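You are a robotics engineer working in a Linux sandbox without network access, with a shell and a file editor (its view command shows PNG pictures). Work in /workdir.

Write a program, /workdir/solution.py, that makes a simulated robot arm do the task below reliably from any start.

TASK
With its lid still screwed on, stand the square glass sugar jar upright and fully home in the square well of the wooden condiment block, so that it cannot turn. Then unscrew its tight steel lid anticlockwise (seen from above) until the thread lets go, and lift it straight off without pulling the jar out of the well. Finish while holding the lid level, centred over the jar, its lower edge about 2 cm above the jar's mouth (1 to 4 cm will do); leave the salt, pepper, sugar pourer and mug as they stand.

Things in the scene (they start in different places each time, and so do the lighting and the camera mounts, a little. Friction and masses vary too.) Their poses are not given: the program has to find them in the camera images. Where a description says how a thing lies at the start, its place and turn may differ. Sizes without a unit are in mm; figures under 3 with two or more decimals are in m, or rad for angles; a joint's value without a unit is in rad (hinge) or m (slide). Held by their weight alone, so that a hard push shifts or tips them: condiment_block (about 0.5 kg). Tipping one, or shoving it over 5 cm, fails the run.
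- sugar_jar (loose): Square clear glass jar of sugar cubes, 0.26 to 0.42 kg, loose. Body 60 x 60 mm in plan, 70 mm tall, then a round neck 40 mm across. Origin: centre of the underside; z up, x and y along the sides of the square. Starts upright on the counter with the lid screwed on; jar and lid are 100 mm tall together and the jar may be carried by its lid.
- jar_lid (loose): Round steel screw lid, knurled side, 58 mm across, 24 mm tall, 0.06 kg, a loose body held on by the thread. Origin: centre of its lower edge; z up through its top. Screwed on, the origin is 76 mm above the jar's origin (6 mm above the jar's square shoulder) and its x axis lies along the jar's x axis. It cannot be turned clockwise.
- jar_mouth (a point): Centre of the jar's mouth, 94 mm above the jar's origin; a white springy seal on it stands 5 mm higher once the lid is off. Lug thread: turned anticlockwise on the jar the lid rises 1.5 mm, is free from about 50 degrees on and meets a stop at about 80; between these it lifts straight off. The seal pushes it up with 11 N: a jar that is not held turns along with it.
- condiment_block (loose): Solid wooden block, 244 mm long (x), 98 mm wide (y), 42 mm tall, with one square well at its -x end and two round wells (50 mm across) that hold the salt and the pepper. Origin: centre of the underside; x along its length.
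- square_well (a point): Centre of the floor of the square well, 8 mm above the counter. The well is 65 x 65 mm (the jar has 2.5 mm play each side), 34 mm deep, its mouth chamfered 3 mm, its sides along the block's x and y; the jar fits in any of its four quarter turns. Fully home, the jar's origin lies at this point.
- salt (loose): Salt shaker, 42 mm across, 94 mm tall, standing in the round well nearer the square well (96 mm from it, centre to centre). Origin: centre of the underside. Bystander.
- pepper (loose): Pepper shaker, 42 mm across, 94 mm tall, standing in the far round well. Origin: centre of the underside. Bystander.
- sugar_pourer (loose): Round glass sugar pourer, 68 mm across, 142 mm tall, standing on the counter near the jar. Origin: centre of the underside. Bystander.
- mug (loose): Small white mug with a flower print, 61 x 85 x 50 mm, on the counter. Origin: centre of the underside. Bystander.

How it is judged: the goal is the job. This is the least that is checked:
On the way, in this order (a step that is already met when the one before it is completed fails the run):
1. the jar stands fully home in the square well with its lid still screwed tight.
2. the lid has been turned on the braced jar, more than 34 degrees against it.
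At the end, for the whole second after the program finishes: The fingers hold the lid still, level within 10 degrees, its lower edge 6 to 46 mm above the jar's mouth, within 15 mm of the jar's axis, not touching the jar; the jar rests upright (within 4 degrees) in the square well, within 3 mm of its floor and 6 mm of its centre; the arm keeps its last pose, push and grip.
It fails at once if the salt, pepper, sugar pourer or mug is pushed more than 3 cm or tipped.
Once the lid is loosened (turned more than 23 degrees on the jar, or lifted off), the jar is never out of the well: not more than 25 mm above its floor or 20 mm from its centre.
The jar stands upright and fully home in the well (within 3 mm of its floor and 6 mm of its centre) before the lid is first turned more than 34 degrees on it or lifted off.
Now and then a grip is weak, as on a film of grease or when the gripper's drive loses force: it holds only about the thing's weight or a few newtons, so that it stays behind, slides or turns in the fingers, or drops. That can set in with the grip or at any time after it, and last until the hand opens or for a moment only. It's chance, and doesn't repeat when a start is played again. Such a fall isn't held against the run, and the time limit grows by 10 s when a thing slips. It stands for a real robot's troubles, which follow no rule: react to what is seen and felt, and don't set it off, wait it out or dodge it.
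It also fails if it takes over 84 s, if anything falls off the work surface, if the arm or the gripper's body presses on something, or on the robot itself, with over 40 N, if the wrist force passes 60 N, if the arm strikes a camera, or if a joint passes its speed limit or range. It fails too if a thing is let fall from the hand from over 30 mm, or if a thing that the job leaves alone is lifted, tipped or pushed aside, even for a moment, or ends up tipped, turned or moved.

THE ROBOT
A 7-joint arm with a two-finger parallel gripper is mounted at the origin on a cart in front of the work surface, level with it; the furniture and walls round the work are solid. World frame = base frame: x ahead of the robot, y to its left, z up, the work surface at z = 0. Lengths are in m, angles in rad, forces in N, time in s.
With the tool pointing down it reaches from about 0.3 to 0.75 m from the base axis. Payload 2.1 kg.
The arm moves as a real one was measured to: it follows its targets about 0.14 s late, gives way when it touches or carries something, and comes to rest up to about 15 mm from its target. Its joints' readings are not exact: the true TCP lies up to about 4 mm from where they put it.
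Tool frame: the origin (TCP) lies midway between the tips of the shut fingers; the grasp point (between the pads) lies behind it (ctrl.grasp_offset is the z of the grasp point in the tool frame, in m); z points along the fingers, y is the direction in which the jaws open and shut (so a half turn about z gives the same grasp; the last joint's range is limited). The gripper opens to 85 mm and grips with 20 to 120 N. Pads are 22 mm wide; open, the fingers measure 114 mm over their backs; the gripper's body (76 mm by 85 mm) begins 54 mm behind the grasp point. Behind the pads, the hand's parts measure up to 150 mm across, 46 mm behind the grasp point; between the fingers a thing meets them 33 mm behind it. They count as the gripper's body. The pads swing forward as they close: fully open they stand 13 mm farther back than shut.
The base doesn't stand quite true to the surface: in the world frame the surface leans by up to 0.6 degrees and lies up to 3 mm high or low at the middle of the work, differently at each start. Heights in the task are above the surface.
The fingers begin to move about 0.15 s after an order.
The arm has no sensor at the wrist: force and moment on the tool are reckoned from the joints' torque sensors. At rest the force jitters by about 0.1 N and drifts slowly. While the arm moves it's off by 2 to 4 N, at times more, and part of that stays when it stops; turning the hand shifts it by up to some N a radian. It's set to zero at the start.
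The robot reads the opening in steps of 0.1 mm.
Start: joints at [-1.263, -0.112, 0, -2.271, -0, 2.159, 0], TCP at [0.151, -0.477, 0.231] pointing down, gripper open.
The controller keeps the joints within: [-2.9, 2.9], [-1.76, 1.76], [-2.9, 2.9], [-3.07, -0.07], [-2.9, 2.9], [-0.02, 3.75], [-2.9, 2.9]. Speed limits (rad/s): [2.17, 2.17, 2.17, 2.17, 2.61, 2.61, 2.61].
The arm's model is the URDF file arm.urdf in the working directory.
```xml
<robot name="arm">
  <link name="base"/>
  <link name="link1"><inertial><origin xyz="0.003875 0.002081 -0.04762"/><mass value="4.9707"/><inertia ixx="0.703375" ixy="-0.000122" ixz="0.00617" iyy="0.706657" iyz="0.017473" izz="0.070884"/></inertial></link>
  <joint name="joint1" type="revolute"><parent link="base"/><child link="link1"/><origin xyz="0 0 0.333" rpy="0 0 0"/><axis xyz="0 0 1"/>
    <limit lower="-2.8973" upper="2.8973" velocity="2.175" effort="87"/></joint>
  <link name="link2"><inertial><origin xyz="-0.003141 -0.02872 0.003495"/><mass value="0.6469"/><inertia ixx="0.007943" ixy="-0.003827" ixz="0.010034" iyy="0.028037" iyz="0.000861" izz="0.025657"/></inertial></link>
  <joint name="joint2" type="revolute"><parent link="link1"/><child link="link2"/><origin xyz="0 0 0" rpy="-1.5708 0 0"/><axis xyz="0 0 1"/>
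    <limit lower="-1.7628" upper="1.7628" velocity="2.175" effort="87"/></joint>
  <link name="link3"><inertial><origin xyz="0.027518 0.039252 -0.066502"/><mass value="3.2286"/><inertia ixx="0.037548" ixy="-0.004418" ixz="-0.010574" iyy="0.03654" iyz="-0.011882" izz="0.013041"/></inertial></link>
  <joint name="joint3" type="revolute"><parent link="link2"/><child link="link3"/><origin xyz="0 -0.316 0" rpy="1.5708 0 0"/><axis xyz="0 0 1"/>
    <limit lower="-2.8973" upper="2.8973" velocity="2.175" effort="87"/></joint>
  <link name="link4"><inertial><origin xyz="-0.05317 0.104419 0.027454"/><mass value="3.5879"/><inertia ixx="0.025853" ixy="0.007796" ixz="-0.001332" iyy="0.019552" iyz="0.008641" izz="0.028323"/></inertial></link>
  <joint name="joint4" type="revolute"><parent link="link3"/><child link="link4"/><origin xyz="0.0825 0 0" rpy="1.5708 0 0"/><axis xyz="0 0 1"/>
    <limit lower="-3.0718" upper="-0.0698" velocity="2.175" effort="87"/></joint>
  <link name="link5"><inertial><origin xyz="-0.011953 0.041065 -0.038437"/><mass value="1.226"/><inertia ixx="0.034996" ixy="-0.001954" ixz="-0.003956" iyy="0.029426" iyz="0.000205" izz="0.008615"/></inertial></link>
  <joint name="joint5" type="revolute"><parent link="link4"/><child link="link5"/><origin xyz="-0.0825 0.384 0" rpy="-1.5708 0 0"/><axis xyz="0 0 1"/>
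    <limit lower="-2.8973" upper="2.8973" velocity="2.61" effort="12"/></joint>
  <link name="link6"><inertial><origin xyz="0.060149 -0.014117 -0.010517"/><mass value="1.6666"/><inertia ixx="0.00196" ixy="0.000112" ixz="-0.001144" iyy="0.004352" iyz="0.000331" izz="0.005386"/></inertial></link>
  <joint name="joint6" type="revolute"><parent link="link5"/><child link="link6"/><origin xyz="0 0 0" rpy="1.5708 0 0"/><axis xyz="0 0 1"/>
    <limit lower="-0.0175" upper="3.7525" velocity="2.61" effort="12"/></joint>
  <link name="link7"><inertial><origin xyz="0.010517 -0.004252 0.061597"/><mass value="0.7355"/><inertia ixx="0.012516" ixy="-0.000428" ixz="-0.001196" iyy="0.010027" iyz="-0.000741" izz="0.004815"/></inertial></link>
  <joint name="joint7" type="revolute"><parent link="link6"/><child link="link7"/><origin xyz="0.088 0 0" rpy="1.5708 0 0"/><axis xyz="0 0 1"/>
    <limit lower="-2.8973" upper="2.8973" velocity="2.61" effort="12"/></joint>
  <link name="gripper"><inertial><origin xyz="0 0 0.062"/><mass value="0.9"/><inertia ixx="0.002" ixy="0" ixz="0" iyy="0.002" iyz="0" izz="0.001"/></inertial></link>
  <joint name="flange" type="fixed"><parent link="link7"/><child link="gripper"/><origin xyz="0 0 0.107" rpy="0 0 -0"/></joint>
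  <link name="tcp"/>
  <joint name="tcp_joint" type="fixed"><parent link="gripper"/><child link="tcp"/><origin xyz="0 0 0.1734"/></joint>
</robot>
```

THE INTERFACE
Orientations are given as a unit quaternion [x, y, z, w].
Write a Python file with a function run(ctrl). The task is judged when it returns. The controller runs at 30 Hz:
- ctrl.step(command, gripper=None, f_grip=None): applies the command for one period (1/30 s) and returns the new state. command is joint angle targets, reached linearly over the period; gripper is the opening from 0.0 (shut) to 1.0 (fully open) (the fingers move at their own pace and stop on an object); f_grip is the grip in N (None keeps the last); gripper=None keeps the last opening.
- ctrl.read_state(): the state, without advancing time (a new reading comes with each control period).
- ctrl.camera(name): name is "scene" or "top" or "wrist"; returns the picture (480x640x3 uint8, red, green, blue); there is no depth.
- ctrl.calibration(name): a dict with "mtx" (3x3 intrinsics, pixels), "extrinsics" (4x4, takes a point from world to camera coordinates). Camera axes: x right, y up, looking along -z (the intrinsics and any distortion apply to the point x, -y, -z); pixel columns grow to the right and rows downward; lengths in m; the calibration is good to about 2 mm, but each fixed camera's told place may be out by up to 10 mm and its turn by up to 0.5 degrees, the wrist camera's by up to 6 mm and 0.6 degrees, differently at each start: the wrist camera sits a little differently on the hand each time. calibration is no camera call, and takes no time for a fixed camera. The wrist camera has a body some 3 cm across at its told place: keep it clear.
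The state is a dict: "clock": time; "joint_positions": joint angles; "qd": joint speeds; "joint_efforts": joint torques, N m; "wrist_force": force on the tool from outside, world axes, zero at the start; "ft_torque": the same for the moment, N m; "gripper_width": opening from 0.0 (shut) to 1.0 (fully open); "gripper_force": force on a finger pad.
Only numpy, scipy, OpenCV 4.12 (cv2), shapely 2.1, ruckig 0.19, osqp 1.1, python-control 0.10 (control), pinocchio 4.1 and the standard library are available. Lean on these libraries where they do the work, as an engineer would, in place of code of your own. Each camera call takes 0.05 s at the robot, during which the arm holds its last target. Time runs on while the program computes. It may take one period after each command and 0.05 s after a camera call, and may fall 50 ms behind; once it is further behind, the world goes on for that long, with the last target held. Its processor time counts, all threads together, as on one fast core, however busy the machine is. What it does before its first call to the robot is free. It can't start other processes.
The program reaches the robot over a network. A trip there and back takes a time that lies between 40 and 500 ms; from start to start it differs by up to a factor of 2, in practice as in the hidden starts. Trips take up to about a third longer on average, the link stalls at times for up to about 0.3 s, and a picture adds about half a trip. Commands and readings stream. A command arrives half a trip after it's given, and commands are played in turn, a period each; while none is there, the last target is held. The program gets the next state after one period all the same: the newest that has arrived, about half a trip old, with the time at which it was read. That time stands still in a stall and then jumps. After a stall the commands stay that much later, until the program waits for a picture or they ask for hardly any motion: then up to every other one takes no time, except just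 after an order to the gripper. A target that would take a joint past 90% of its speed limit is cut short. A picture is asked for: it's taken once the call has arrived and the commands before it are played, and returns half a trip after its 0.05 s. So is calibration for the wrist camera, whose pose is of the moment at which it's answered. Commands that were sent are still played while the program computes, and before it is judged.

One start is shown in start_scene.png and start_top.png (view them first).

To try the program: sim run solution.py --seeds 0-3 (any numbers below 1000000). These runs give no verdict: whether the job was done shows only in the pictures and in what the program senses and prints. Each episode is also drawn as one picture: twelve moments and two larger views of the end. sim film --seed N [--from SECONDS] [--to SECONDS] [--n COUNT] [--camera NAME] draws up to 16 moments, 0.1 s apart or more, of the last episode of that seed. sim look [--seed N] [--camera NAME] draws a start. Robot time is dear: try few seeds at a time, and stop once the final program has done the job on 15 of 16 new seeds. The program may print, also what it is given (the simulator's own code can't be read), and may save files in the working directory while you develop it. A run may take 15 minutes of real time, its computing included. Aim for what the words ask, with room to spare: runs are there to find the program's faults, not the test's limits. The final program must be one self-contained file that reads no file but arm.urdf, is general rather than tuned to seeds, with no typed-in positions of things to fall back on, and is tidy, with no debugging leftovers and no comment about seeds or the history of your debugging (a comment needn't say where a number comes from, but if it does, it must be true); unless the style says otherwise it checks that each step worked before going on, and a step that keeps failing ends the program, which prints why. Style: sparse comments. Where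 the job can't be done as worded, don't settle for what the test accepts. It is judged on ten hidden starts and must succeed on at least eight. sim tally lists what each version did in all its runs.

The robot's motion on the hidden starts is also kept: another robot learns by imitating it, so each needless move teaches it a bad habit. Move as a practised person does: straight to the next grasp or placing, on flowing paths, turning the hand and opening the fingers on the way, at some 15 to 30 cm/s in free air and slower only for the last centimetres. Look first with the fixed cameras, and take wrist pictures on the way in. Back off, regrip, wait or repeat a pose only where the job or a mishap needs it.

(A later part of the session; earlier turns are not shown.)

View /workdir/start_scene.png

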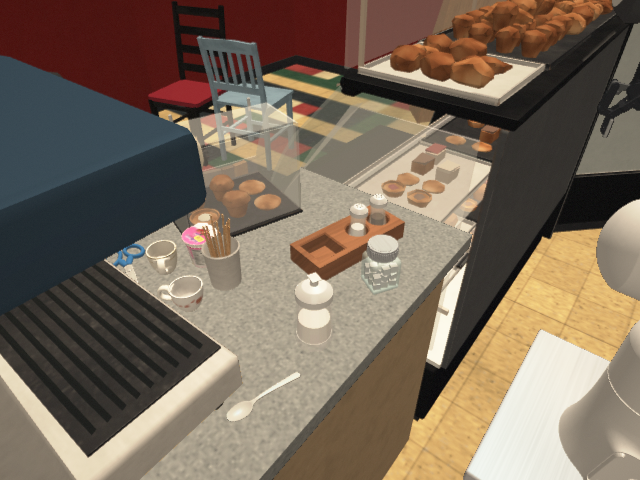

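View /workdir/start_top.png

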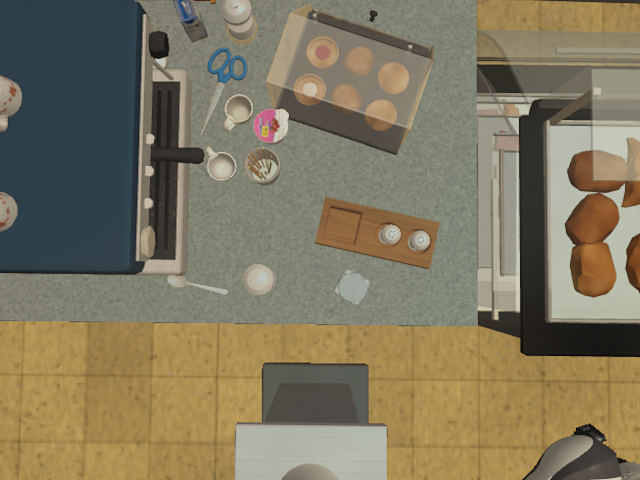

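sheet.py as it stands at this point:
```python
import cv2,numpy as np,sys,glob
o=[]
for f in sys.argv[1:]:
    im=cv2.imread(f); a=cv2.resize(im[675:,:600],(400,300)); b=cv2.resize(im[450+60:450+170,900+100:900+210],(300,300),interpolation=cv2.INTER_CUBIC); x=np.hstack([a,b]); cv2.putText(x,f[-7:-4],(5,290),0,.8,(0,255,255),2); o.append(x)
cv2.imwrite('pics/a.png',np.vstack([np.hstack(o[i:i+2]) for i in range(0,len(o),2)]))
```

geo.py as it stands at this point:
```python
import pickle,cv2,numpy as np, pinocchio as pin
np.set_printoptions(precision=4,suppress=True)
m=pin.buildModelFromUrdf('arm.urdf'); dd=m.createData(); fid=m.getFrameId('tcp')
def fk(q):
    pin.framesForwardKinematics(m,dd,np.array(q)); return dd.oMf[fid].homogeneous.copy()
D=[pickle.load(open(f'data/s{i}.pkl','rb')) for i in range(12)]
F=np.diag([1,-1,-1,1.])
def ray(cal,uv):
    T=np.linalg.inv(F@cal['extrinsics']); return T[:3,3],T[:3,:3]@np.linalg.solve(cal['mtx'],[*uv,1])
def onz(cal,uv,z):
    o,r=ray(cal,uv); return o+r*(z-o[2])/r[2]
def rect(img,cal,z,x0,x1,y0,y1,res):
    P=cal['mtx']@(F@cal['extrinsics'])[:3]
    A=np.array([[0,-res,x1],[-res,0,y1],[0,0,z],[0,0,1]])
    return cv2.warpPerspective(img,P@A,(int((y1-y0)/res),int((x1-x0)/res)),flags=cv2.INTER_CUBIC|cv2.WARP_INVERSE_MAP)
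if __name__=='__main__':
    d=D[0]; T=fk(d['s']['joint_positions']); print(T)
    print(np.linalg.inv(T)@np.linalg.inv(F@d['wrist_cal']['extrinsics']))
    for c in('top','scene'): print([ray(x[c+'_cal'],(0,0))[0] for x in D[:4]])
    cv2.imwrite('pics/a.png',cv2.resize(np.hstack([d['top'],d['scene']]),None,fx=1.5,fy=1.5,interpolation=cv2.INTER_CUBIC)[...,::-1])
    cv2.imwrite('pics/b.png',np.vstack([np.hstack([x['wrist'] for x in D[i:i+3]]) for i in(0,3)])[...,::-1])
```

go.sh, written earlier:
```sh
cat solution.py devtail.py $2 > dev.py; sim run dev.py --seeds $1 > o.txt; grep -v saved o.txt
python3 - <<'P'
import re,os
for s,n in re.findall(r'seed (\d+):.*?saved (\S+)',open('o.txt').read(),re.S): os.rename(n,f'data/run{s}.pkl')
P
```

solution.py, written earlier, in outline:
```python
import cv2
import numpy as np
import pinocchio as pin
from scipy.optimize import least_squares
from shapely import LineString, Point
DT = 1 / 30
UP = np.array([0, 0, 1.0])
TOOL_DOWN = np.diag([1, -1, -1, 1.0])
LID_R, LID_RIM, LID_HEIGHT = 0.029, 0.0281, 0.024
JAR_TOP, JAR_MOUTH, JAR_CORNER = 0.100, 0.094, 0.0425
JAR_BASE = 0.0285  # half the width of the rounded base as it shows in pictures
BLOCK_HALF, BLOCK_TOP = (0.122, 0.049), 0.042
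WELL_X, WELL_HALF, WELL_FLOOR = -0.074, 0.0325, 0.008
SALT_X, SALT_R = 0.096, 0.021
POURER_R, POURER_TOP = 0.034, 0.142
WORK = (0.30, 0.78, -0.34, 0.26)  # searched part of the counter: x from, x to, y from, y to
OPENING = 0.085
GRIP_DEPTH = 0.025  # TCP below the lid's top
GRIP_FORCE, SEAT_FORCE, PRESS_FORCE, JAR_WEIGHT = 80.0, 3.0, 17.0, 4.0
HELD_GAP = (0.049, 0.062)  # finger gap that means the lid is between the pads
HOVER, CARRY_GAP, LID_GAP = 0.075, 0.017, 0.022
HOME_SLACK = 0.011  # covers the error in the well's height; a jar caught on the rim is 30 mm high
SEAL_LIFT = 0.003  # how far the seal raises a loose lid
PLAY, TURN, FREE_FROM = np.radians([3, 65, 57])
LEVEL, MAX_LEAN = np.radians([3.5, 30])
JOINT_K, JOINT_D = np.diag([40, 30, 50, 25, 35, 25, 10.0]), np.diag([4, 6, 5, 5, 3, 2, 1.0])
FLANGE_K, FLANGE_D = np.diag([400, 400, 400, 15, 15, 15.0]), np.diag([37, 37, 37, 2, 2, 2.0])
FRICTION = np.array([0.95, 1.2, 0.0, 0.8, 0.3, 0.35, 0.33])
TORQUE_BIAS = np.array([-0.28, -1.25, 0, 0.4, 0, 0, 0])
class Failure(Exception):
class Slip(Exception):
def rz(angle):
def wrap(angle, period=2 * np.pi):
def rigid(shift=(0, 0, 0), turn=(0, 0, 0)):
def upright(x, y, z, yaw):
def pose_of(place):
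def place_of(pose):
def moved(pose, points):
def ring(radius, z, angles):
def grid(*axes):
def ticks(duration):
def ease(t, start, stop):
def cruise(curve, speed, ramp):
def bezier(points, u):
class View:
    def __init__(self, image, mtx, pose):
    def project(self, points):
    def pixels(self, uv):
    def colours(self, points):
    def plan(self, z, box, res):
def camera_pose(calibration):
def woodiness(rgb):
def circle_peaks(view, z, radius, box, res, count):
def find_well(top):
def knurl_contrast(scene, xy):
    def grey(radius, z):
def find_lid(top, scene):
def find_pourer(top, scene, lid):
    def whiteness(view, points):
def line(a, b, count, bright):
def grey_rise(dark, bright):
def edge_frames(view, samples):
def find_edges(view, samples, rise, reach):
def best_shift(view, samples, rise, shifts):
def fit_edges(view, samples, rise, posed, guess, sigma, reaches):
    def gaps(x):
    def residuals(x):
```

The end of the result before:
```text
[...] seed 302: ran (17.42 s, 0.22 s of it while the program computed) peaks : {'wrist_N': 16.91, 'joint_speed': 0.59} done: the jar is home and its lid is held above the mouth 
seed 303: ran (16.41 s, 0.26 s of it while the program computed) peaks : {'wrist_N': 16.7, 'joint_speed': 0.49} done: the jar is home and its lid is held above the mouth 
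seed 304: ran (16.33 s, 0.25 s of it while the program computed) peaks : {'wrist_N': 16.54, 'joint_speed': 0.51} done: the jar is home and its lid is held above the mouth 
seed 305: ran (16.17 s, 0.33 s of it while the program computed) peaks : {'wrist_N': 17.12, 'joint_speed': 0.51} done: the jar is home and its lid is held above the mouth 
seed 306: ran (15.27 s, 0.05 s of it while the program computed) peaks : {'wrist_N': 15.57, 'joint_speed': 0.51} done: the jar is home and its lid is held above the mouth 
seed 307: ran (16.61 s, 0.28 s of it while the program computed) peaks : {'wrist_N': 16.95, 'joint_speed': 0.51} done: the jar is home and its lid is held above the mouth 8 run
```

```bash
cd /workdir; F(){ grep -v 'printed:\|drawn' | sed 's/(forces.*limit)//' | tr -s ' \n' ' ' | sed 's/seed/\nseed/g'; }; sim run solution.py --seeds 308-315 | F; echo; python3 sheet.py pics/film_*_30[0-7].png; cp pics/a.png pics/c.png; python3 sheet.py pics/film_*_30[89].png pics/film_*_31?.png; sim tally solution.py | tail -3
```

View /workdir/pics/c.png

View /workdir/pics/a.png

```text

seed 308: ran (17.97 s, 0.23 s of it while the program computed) peaks : {'wrist_N': 16.95, 'joint_speed': 0.51} done: the jar is home and its lid is held above the mouth 
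seed 309: ran (15.8 s, 0.23 s of it while the program computed) peaks : {'wrist_N': 16.74, 'joint_speed': 0.51} done: the jar is home and its lid is held above the mouth 
seed 310: ran (16.6 s, 0.3 s of it while the program computed) peaks : {'wrist_N': 16.9, 'joint_speed': 0.51} done: the jar is home and its lid is held above the mouth 
seed 311: ran (16.63 s, 0.25 s of it while the program computed) peaks : {'wrist_N': 16.76, 'joint_speed': 0.51} done: the jar is home and its lid is held above the mouth 
seed 312: ran (17.04 s, 0.24 s of it while the program computed) peaks : {'wrist_N': 16.76, 'joint_speed': 0.51} done: the jar is home and its lid is held above the mouth 
seed 313: ran (16.07 s, 0.25 s of it while the program computed) peaks : {'wrist_N': 17.3, 'joint_speed': 0.51} done: the jar is home and its lid is held above the mouth 
seed 314: ran (16.46 s, 0.24 s of it while the program computed) peaks : {'wrist_N': 17.08, 'joint_speed': 0.51} done: the jar is home and its lid is held above the mouth 
seed 315: ran (22.68 s, 0.3 s of it while the program computed) peaks : {'wrist_N': 21.09, 'joint_speed': 0.41} the jar did not go home the jar did not go home the jar did not go home stopped: the jar does not go home in the well 8 run 
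version 16, dev.py: 2 runs, on seeds 25,200; peak wrist force 17 N, highest fall 0 mm, largest shift of a thing to be left alone 0 mm
version 17, solution.py: 16 runs, on seeds 200-215; peak wrist force 18 N, highest fall 1 mm, largest shift of a thing to be left alone 1 mm
version 18, solution.py as it stands: 17 runs, on seeds 200,300-315; peak wrist force 21 N, highest fall 0 mm, largest shift of a thing to be left alone 0 mm
```

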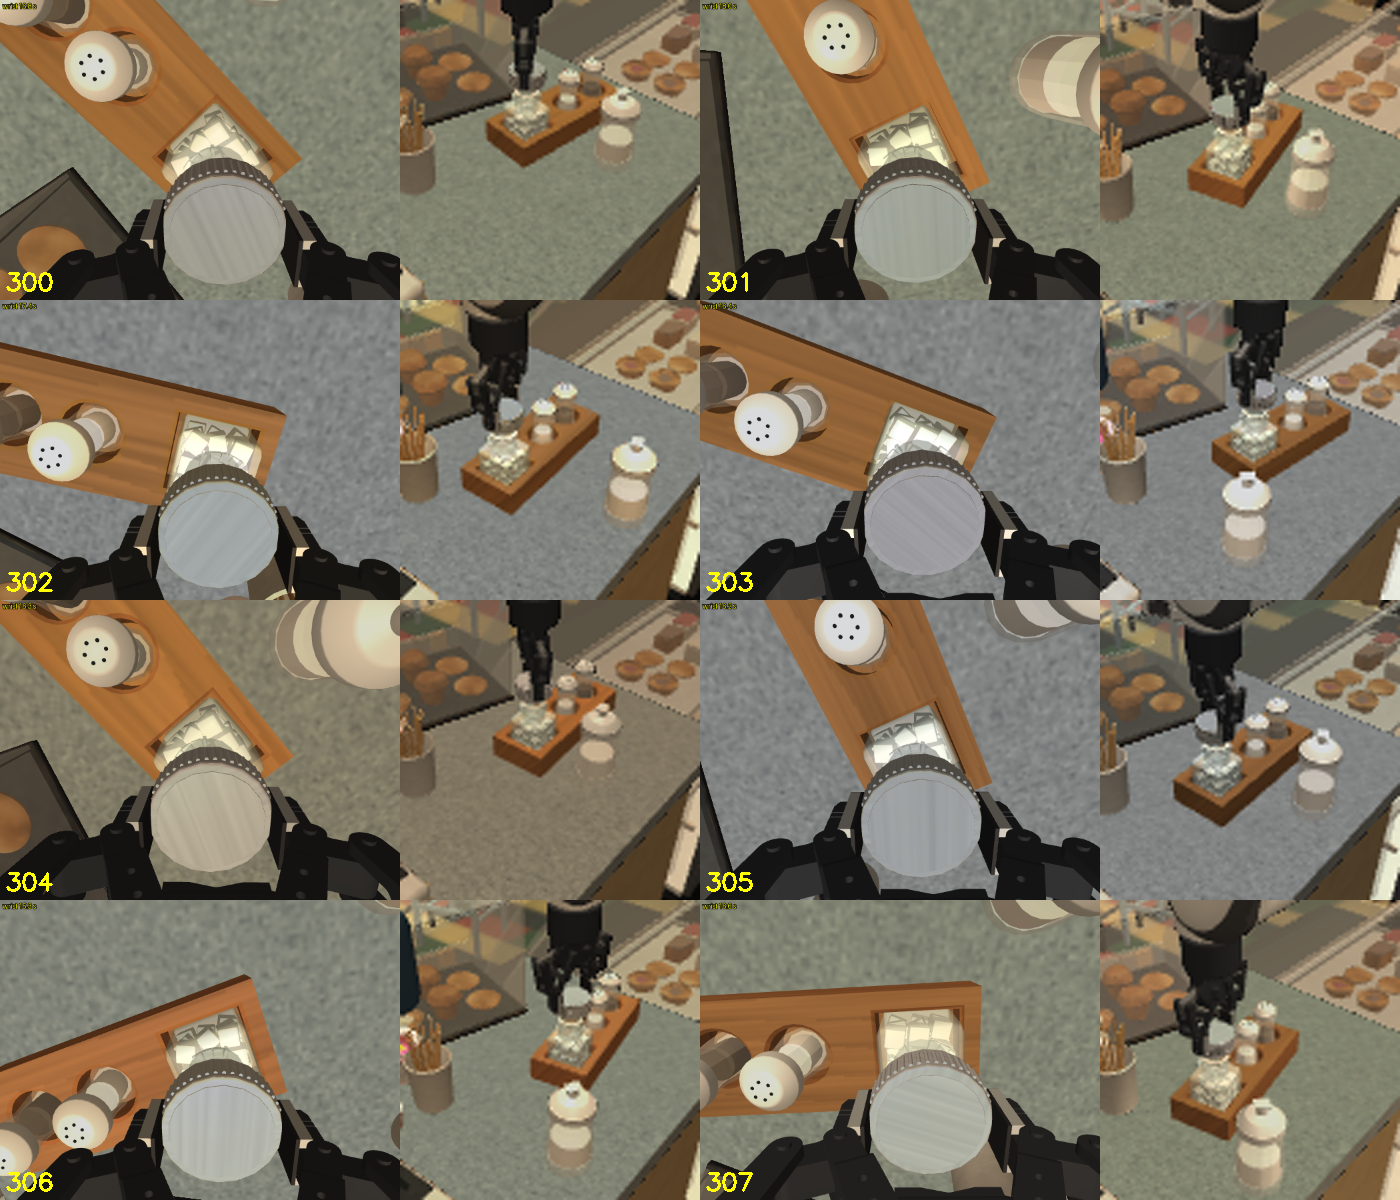

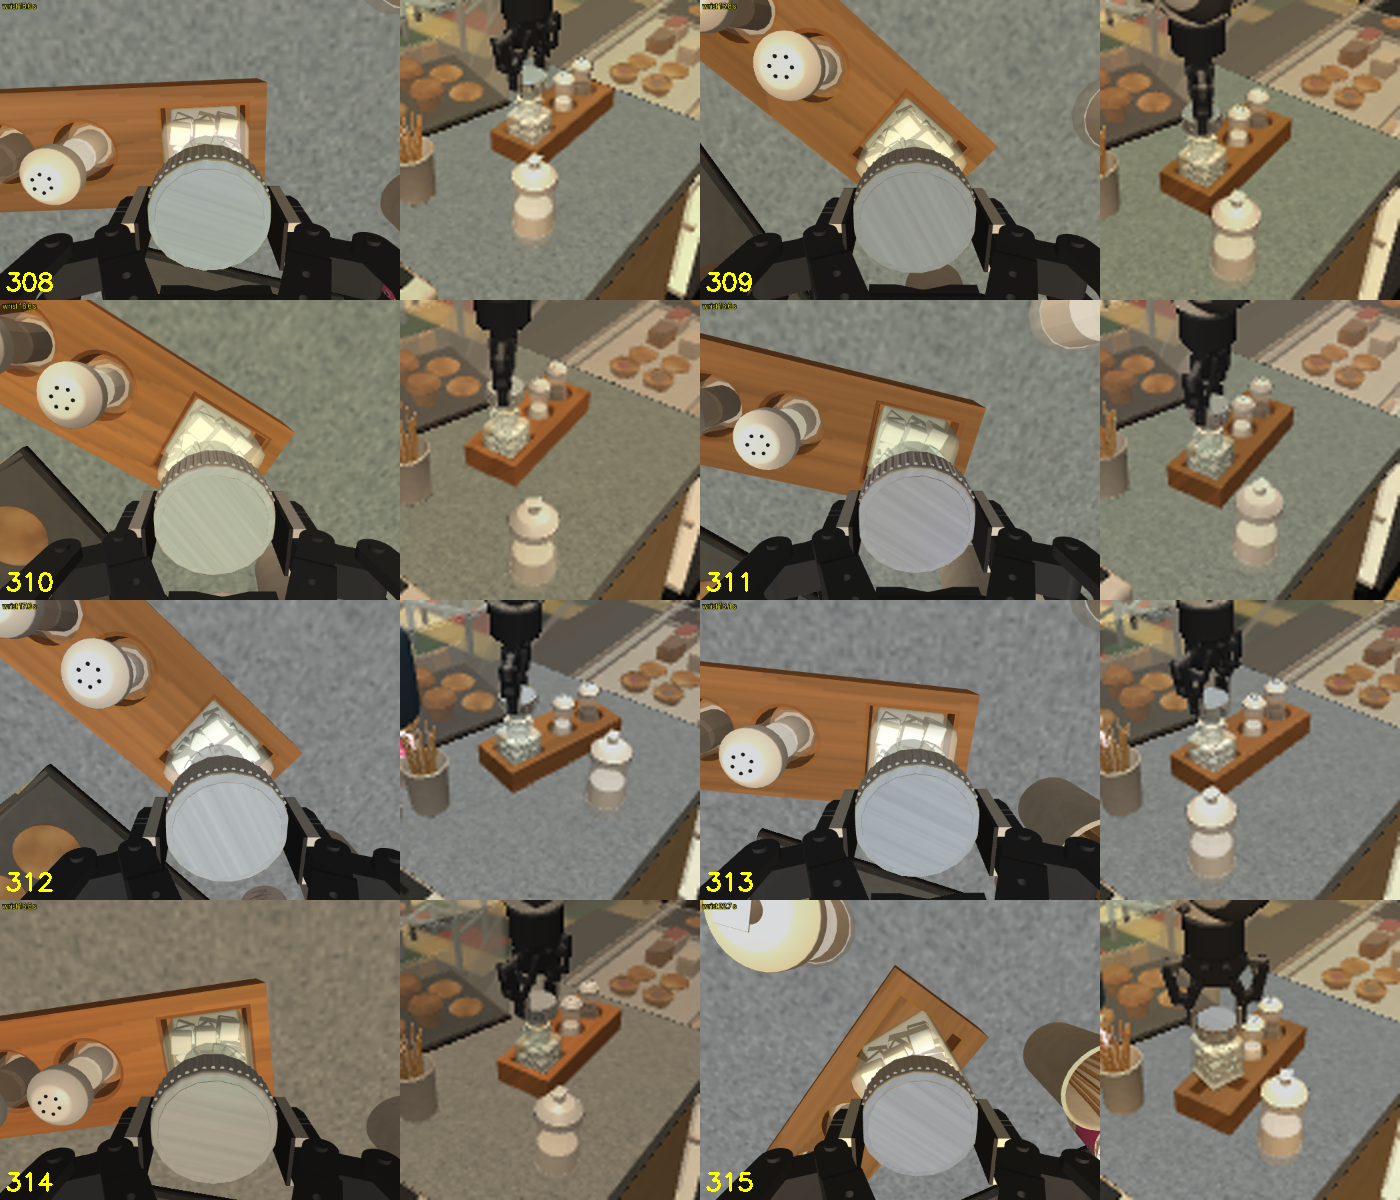

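```bash
cd /workdir; f=$(sim film --seed 315 --from 5 --to 12.5 --n 16 --camera wrist | awk '{print $2}'); cp $f pics/c.png; bash go.sh 315 | grep -v 'printed' | sed 's/   0.    0. \]/]/g; s/  */ /g'; python3 show.py 315
```

View /workdir/pics/c.png

View /workdir/pics/a.png

```text
seed 315: ran (15.46 s, 0.39 s of it while the program computed)
 peaks (forces smoothed over 0.04 s; joint_speed as a share of its limit): {'wrist_N': 17.12, 'joint_speed': 0.51}
 approach t=4.2 lid [458.9 -58.4 101.6 25.8] well [566.3 19.3 -0.6 -83.2] held None F [-0.5 1.4 1.6] open None
 grip t=6.0 lid [458.9 -58.4 101.6 25.8] well [566.3 19.3 -0.6 -83.2] held [-1.1 0. 22.8 70.5 -0.1 0.1] F [0.9 0.9 0.3] open None
 seat t=9.9 lid [566. 19. 109.6 6.8] well [565.7 18.7 0.5 -83.1] held [-0.7 -0.1 22.4 70.3 -0.2 0. ] F [ 0.1 -0.2 4.8] open -3.1
 unscrew t=12.2 lid [565.2 18.6 108. 75.2] well [565.7 18.7 0.5 -83.2] held [-0.9 -0.1 22.7 70.6 -0.1 -0. ] F [ 1.3 3.9 15.3] open 65.3
 lift_lid t=14.0 lid [566.3 18.6 148.8 75.1] well [565.7 18.7 0.5 -83.2] held [-0.7 -0. 22.4 70.5 -0.1 -0.1] F [ 0.5 2.3 -1. ] open 65.3
 done: the jar is home and its lid is held above the mouth
 err [-0.5 0.1 -0.2] [ 1.1 -0.5 2.2] [-0. 0.2 0.5] [0.3 0.2 1.1] [-0.6 -0.6 -1.9] [ 0.1 -0.5 -0.5]
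 fits M1.00 L0.98 c8 W0.66 11 L0.89 c9 W0.40 11 L0.91 c10 W0.42 11 L0.91 c10 same0.89/high-0.01
seed 315 drawn, picture: /workdir/pics/film_92_315.png
1 run
```

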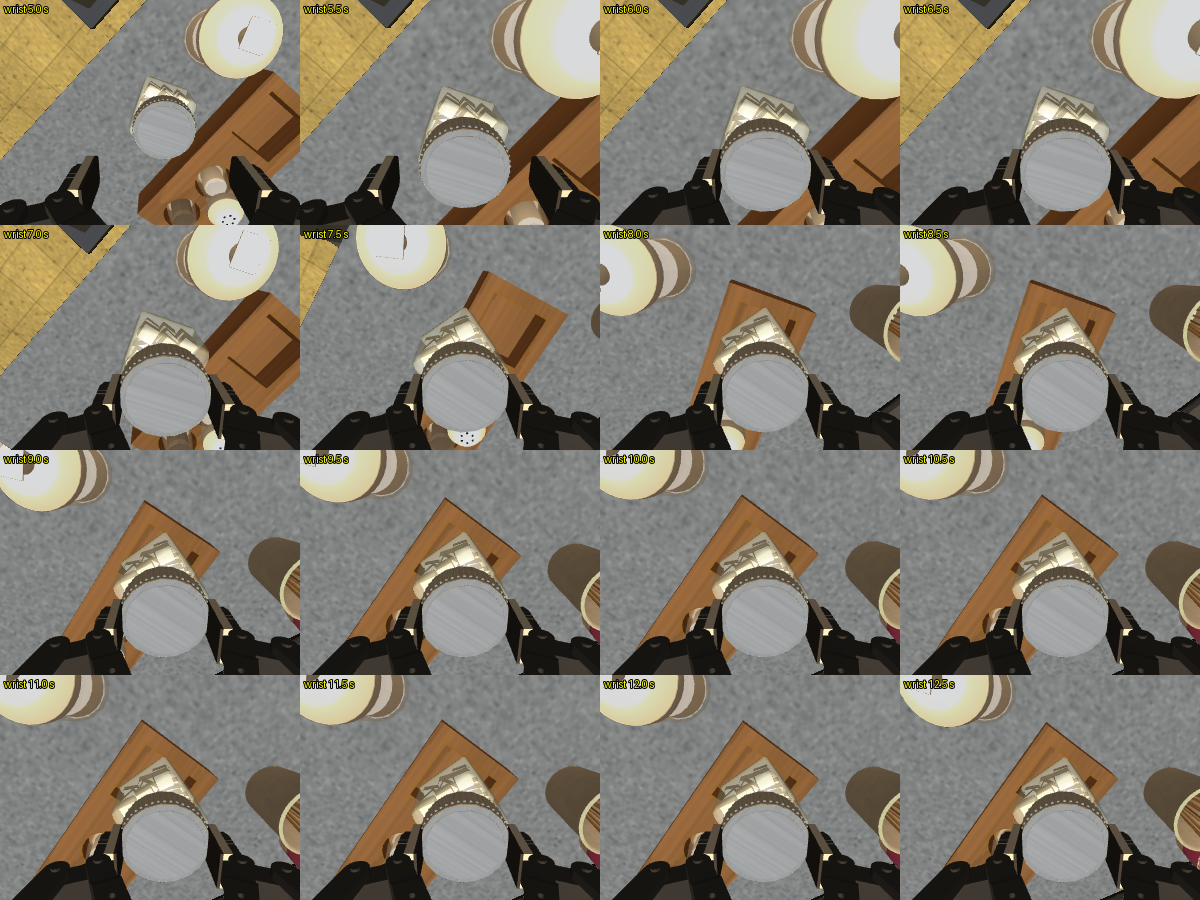

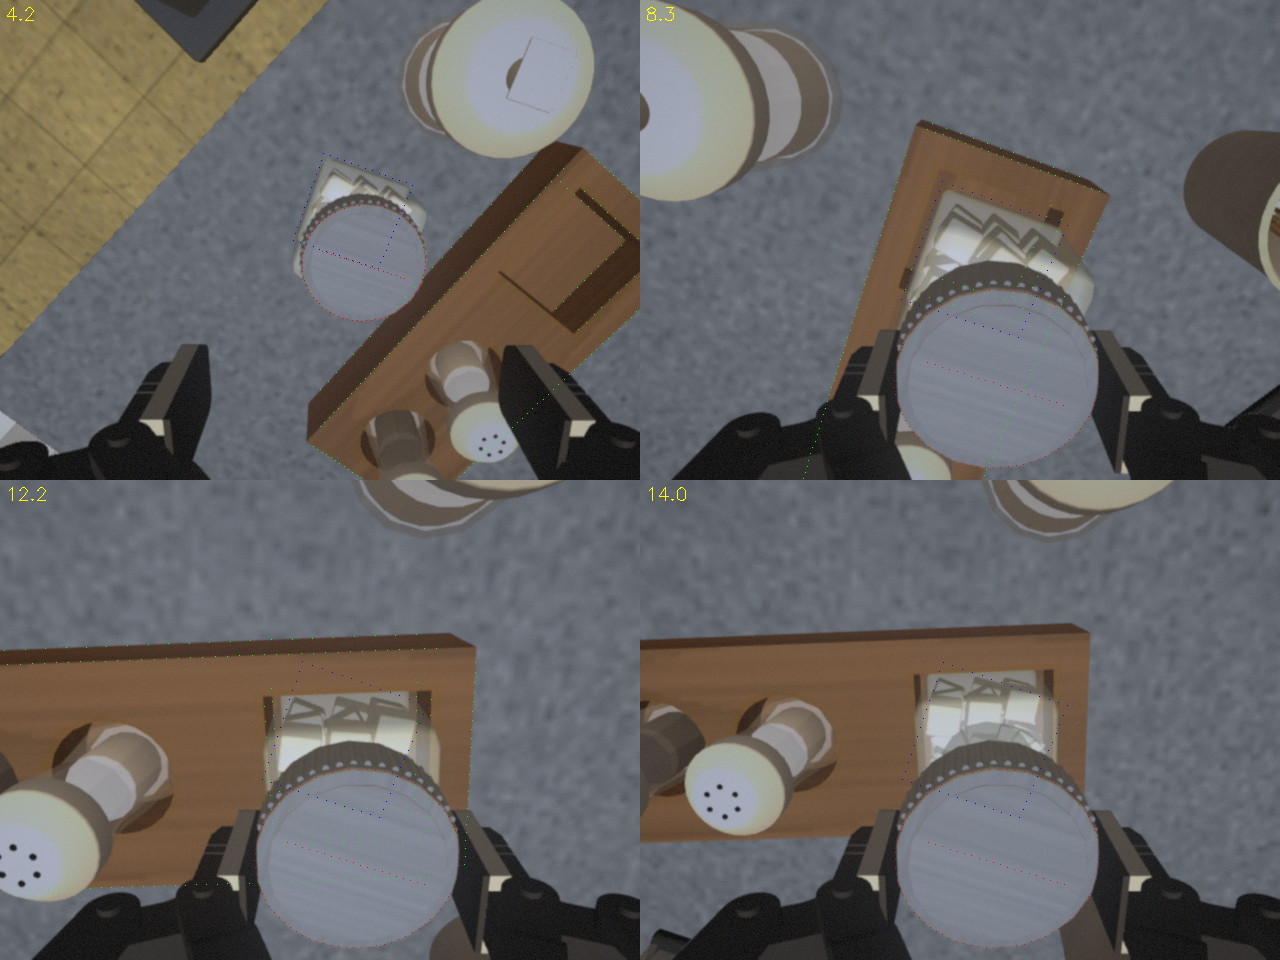

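```bash
cd /workdir; cat > t9.py <<'E'
import pickle,sys; from solution import *; from geo import fk
from shapely import Polygon
C=np.array([[-1,-1,0],[1,-1,0],[1,1,0],[-1,1,0.]])
for s in map(int,sys.argv[1:]):
    L=pickle.load(open(f'data/run{s}.pkl','rb')); ev=dict(L['ev']); k=len(L['pics'])-3
    w=[x for x in L['wells'] if x[0]==k][0][3]; l=[x for x in L['lids'] if x[0]==k][0][4]; H=np.linalg.inv(fk(L['pics'][k][1]))@pose_of(l)
    B=Polygon(moved(pose_of(w),C*(*BLOCK_HALF,0)-(WELL_X,0,0))[:,:2]); R=[]
    for x in L['steps'][ev['grip']:ev['carry']]:
        T=fk(x[2]['joint_positions'])@H; P=moved(T,C*.03-[0,0,.1]); R.append((x[2]['clock'],Polygon(P[:,:2]).distance(B)*1e3,(P[:,2].min()-w[2]-.042)*1e3,Polygon(P[:,:2]).distance(Point(L['pourer']))*1e3-34,Polygon(P[:,:2]).distance(Point(w[:2]+.096*rz(w[3])[:2,0]))*1e3-21))
    R=np.array(R); print(s,'start gap %.0f'%R[0,1],'height over block top when first within 3 mm: %.0f'%R[np.argmax(R[:,1]<3),2],'pourer %.0f salt %.0f'%(R[:,3].min(),R[:,4].min()))
    if s==315: print(R[10:40:2].round(1))
E
python3 t9.py 315 13 14 105 6 8 9 10 11 18 25; ls -t pics/film_*_315.png
```

```text
315 start gap 28 height over block top when first within 3 mm: 17 pourer 22 salt 19
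[[  6.4  27.8 -41.1  30.8  56.9]
 [  6.4  28.5 -40.5  30.4  57.7]
 [  6.5  29.  -38.1  30.1  58.2]
 [  6.6  28.6 -32.2  30.4  57.7]
 [  6.6  28.  -25.7  30.8  57.1]
 [  6.7  27.4 -17.1  31.1  56.5]
 [  6.8  27.1  -8.2  31.3  56.2]
 [  6.8  26.9  -0.9  31.4  56. ]
 [  6.9  26.3   7.   31.6  55.4]
 [  7.   24.6  12.2  31.6  53.8]
 [  7.   21.4  15.2  31.6  50.9]
 [  7.1  18.   16.6  31.4  47.8]
 [  7.2  10.5  17.4  30.5  41.2]
 [  7.2   2.   17.5  28.7  34.2]
 [  7.3   0.   17.5  26.1  27.9]]
13 start gap 35 height over block top when first within 3 mm: 16 pourer 64 salt 28
14 start gap 97 height over block top when first within 3 mm: 18 pourer 67 salt 68
105 start gap 101 height over block top when first within 3 mm: 15 pourer 104 salt 32
6 start gap 36 height over block top when first within 3 mm: 18 pourer 150 salt 34
8 start gap 68 height over block top when first within 3 mm: 17 pourer 58 salt 58
9 start gap 54 height over block top when first within 3 mm: 17 pourer 67 salt 32
10 start gap 159 height over block top when first within 3 mm: 20 pourer 35 salt 59
11 start gap 44 height over block top when first within 3 mm: 19 pourer 39 salt 58
18 start gap 87 height over block top when first within 3 mm: 18 pourer 65 salt 50
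25 start gap 134 height over block top when first within 3 mm: 17 pourer 36 salt 80
pics/film_92_315.png
pics/film_91_315.png
```

```bash
cd /workdir; python3 - <<'E'
import cv2,numpy as np
c=cv2.imread('pics/c.png'); f=cv2.imread('pics/film_91_315.png')
def fr(i):
    x=c[(i//4)*225+60:(i//4)*225+220,(i%4)*300+90:(i%4)*300+250]; return cv2.resize(x,(480,480),interpolation=cv2.INTER_CUBIC)
def en(x):
    return np.clip((x.astype(float)-165)*4+128,0,255).astype(np.uint8)
a=np.hstack([fr(i) for i in(3,4,5,6)]); e=cv2.resize(f[675+120:675+440,170:490],(480,480),interpolation=cv2.INTER_CUBIC)
sc=[cv2.resize(f[225+50:225+150,x+110:x+210],(480,480),interpolation=cv2.INTER_CUBIC) for x in(0,300,600)]
cv2.imwrite('pics/a.png',np.vstack([a,en(a),np.hstack(sc+[e])]))
E
```

View /workdir/pics/a.png

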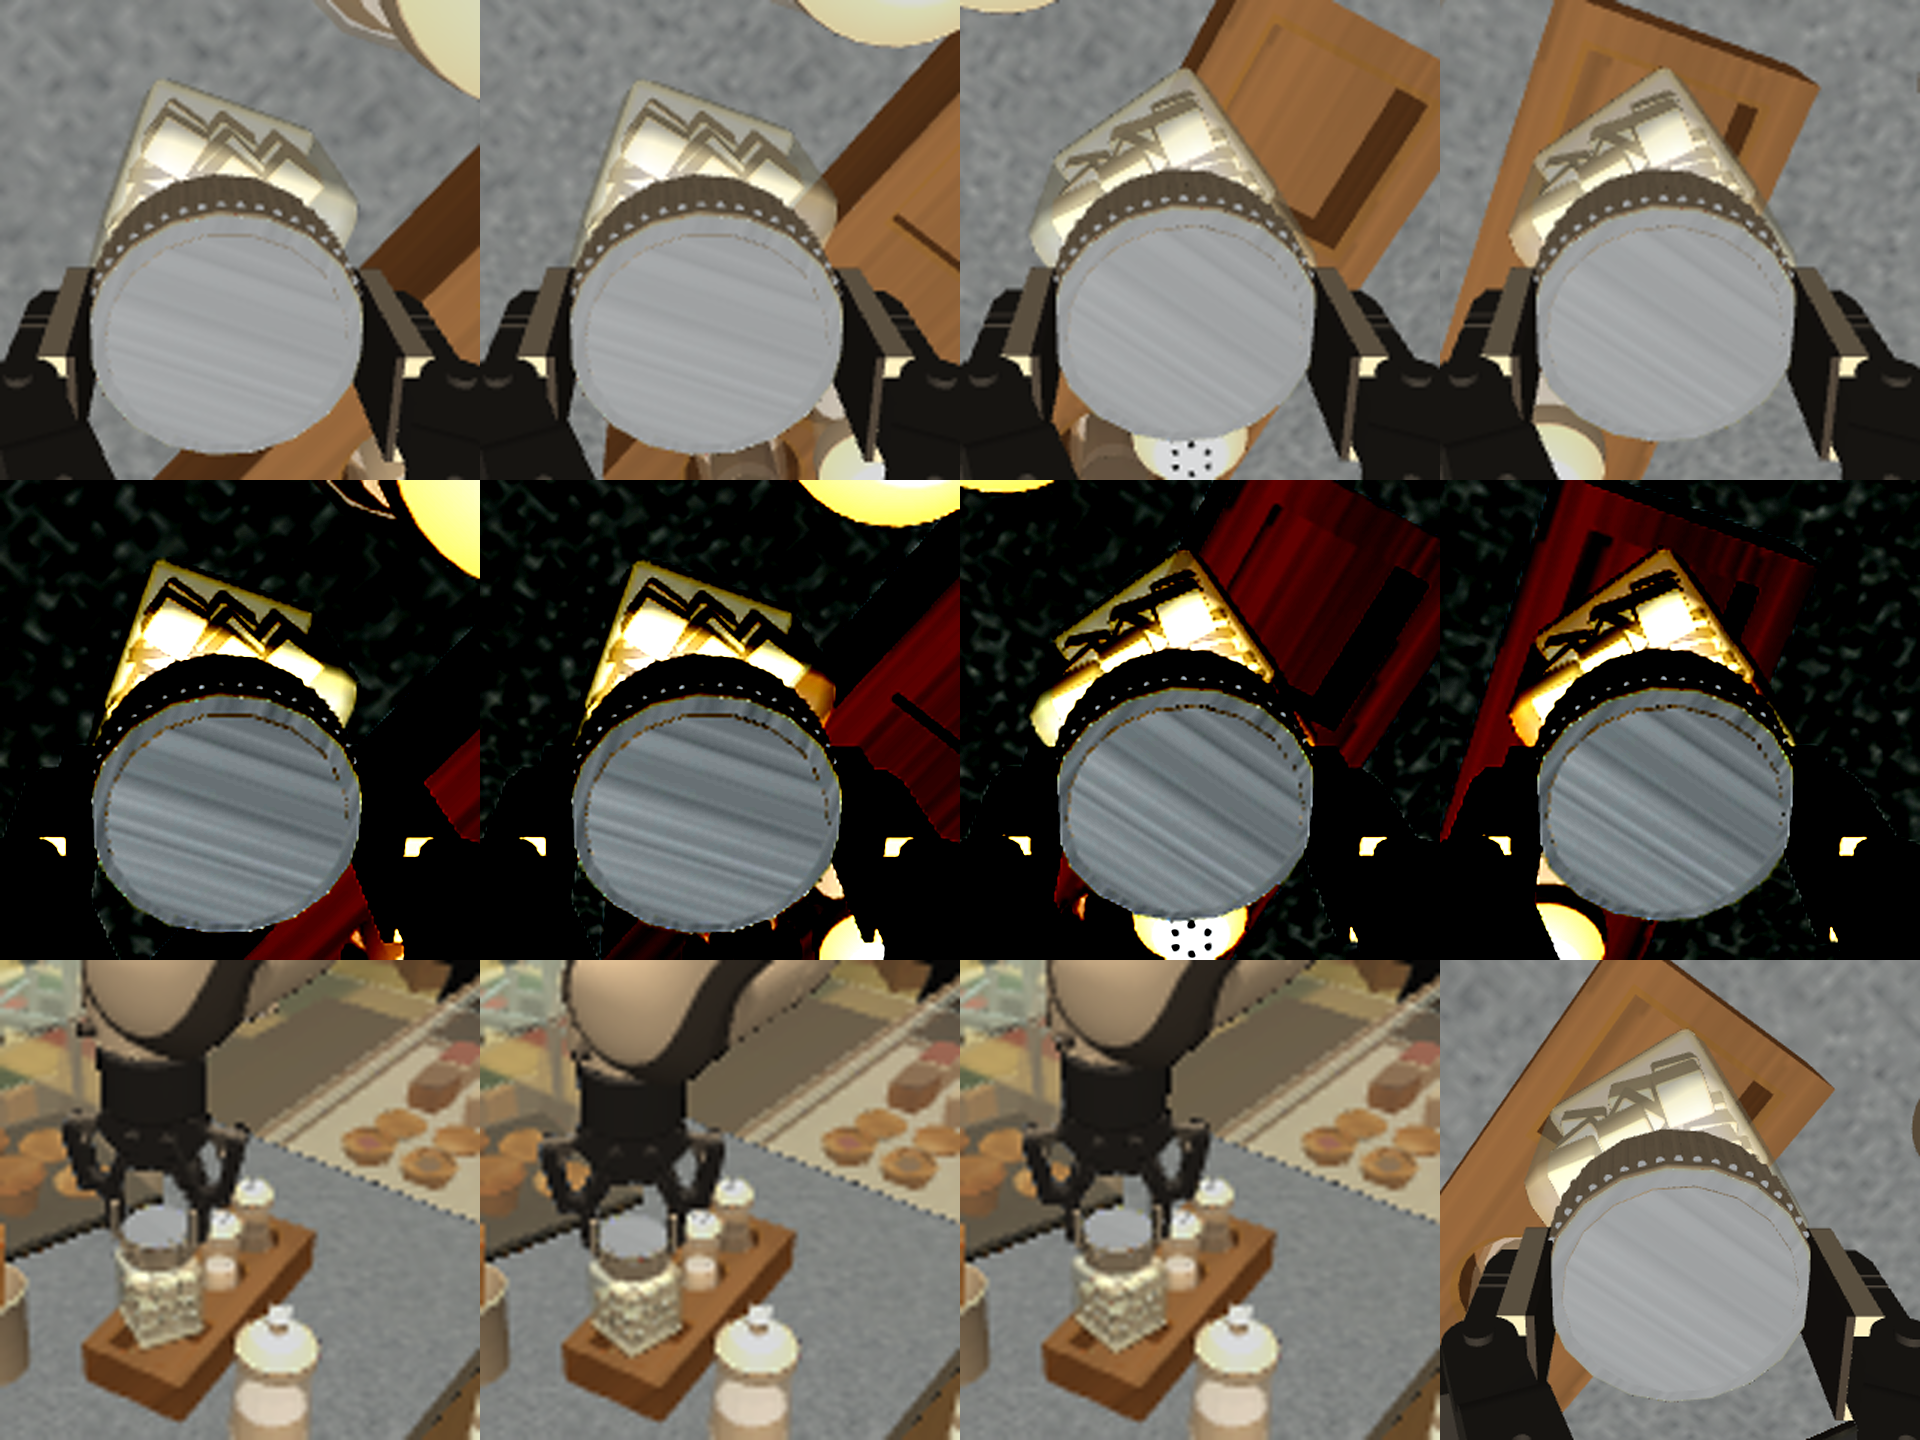

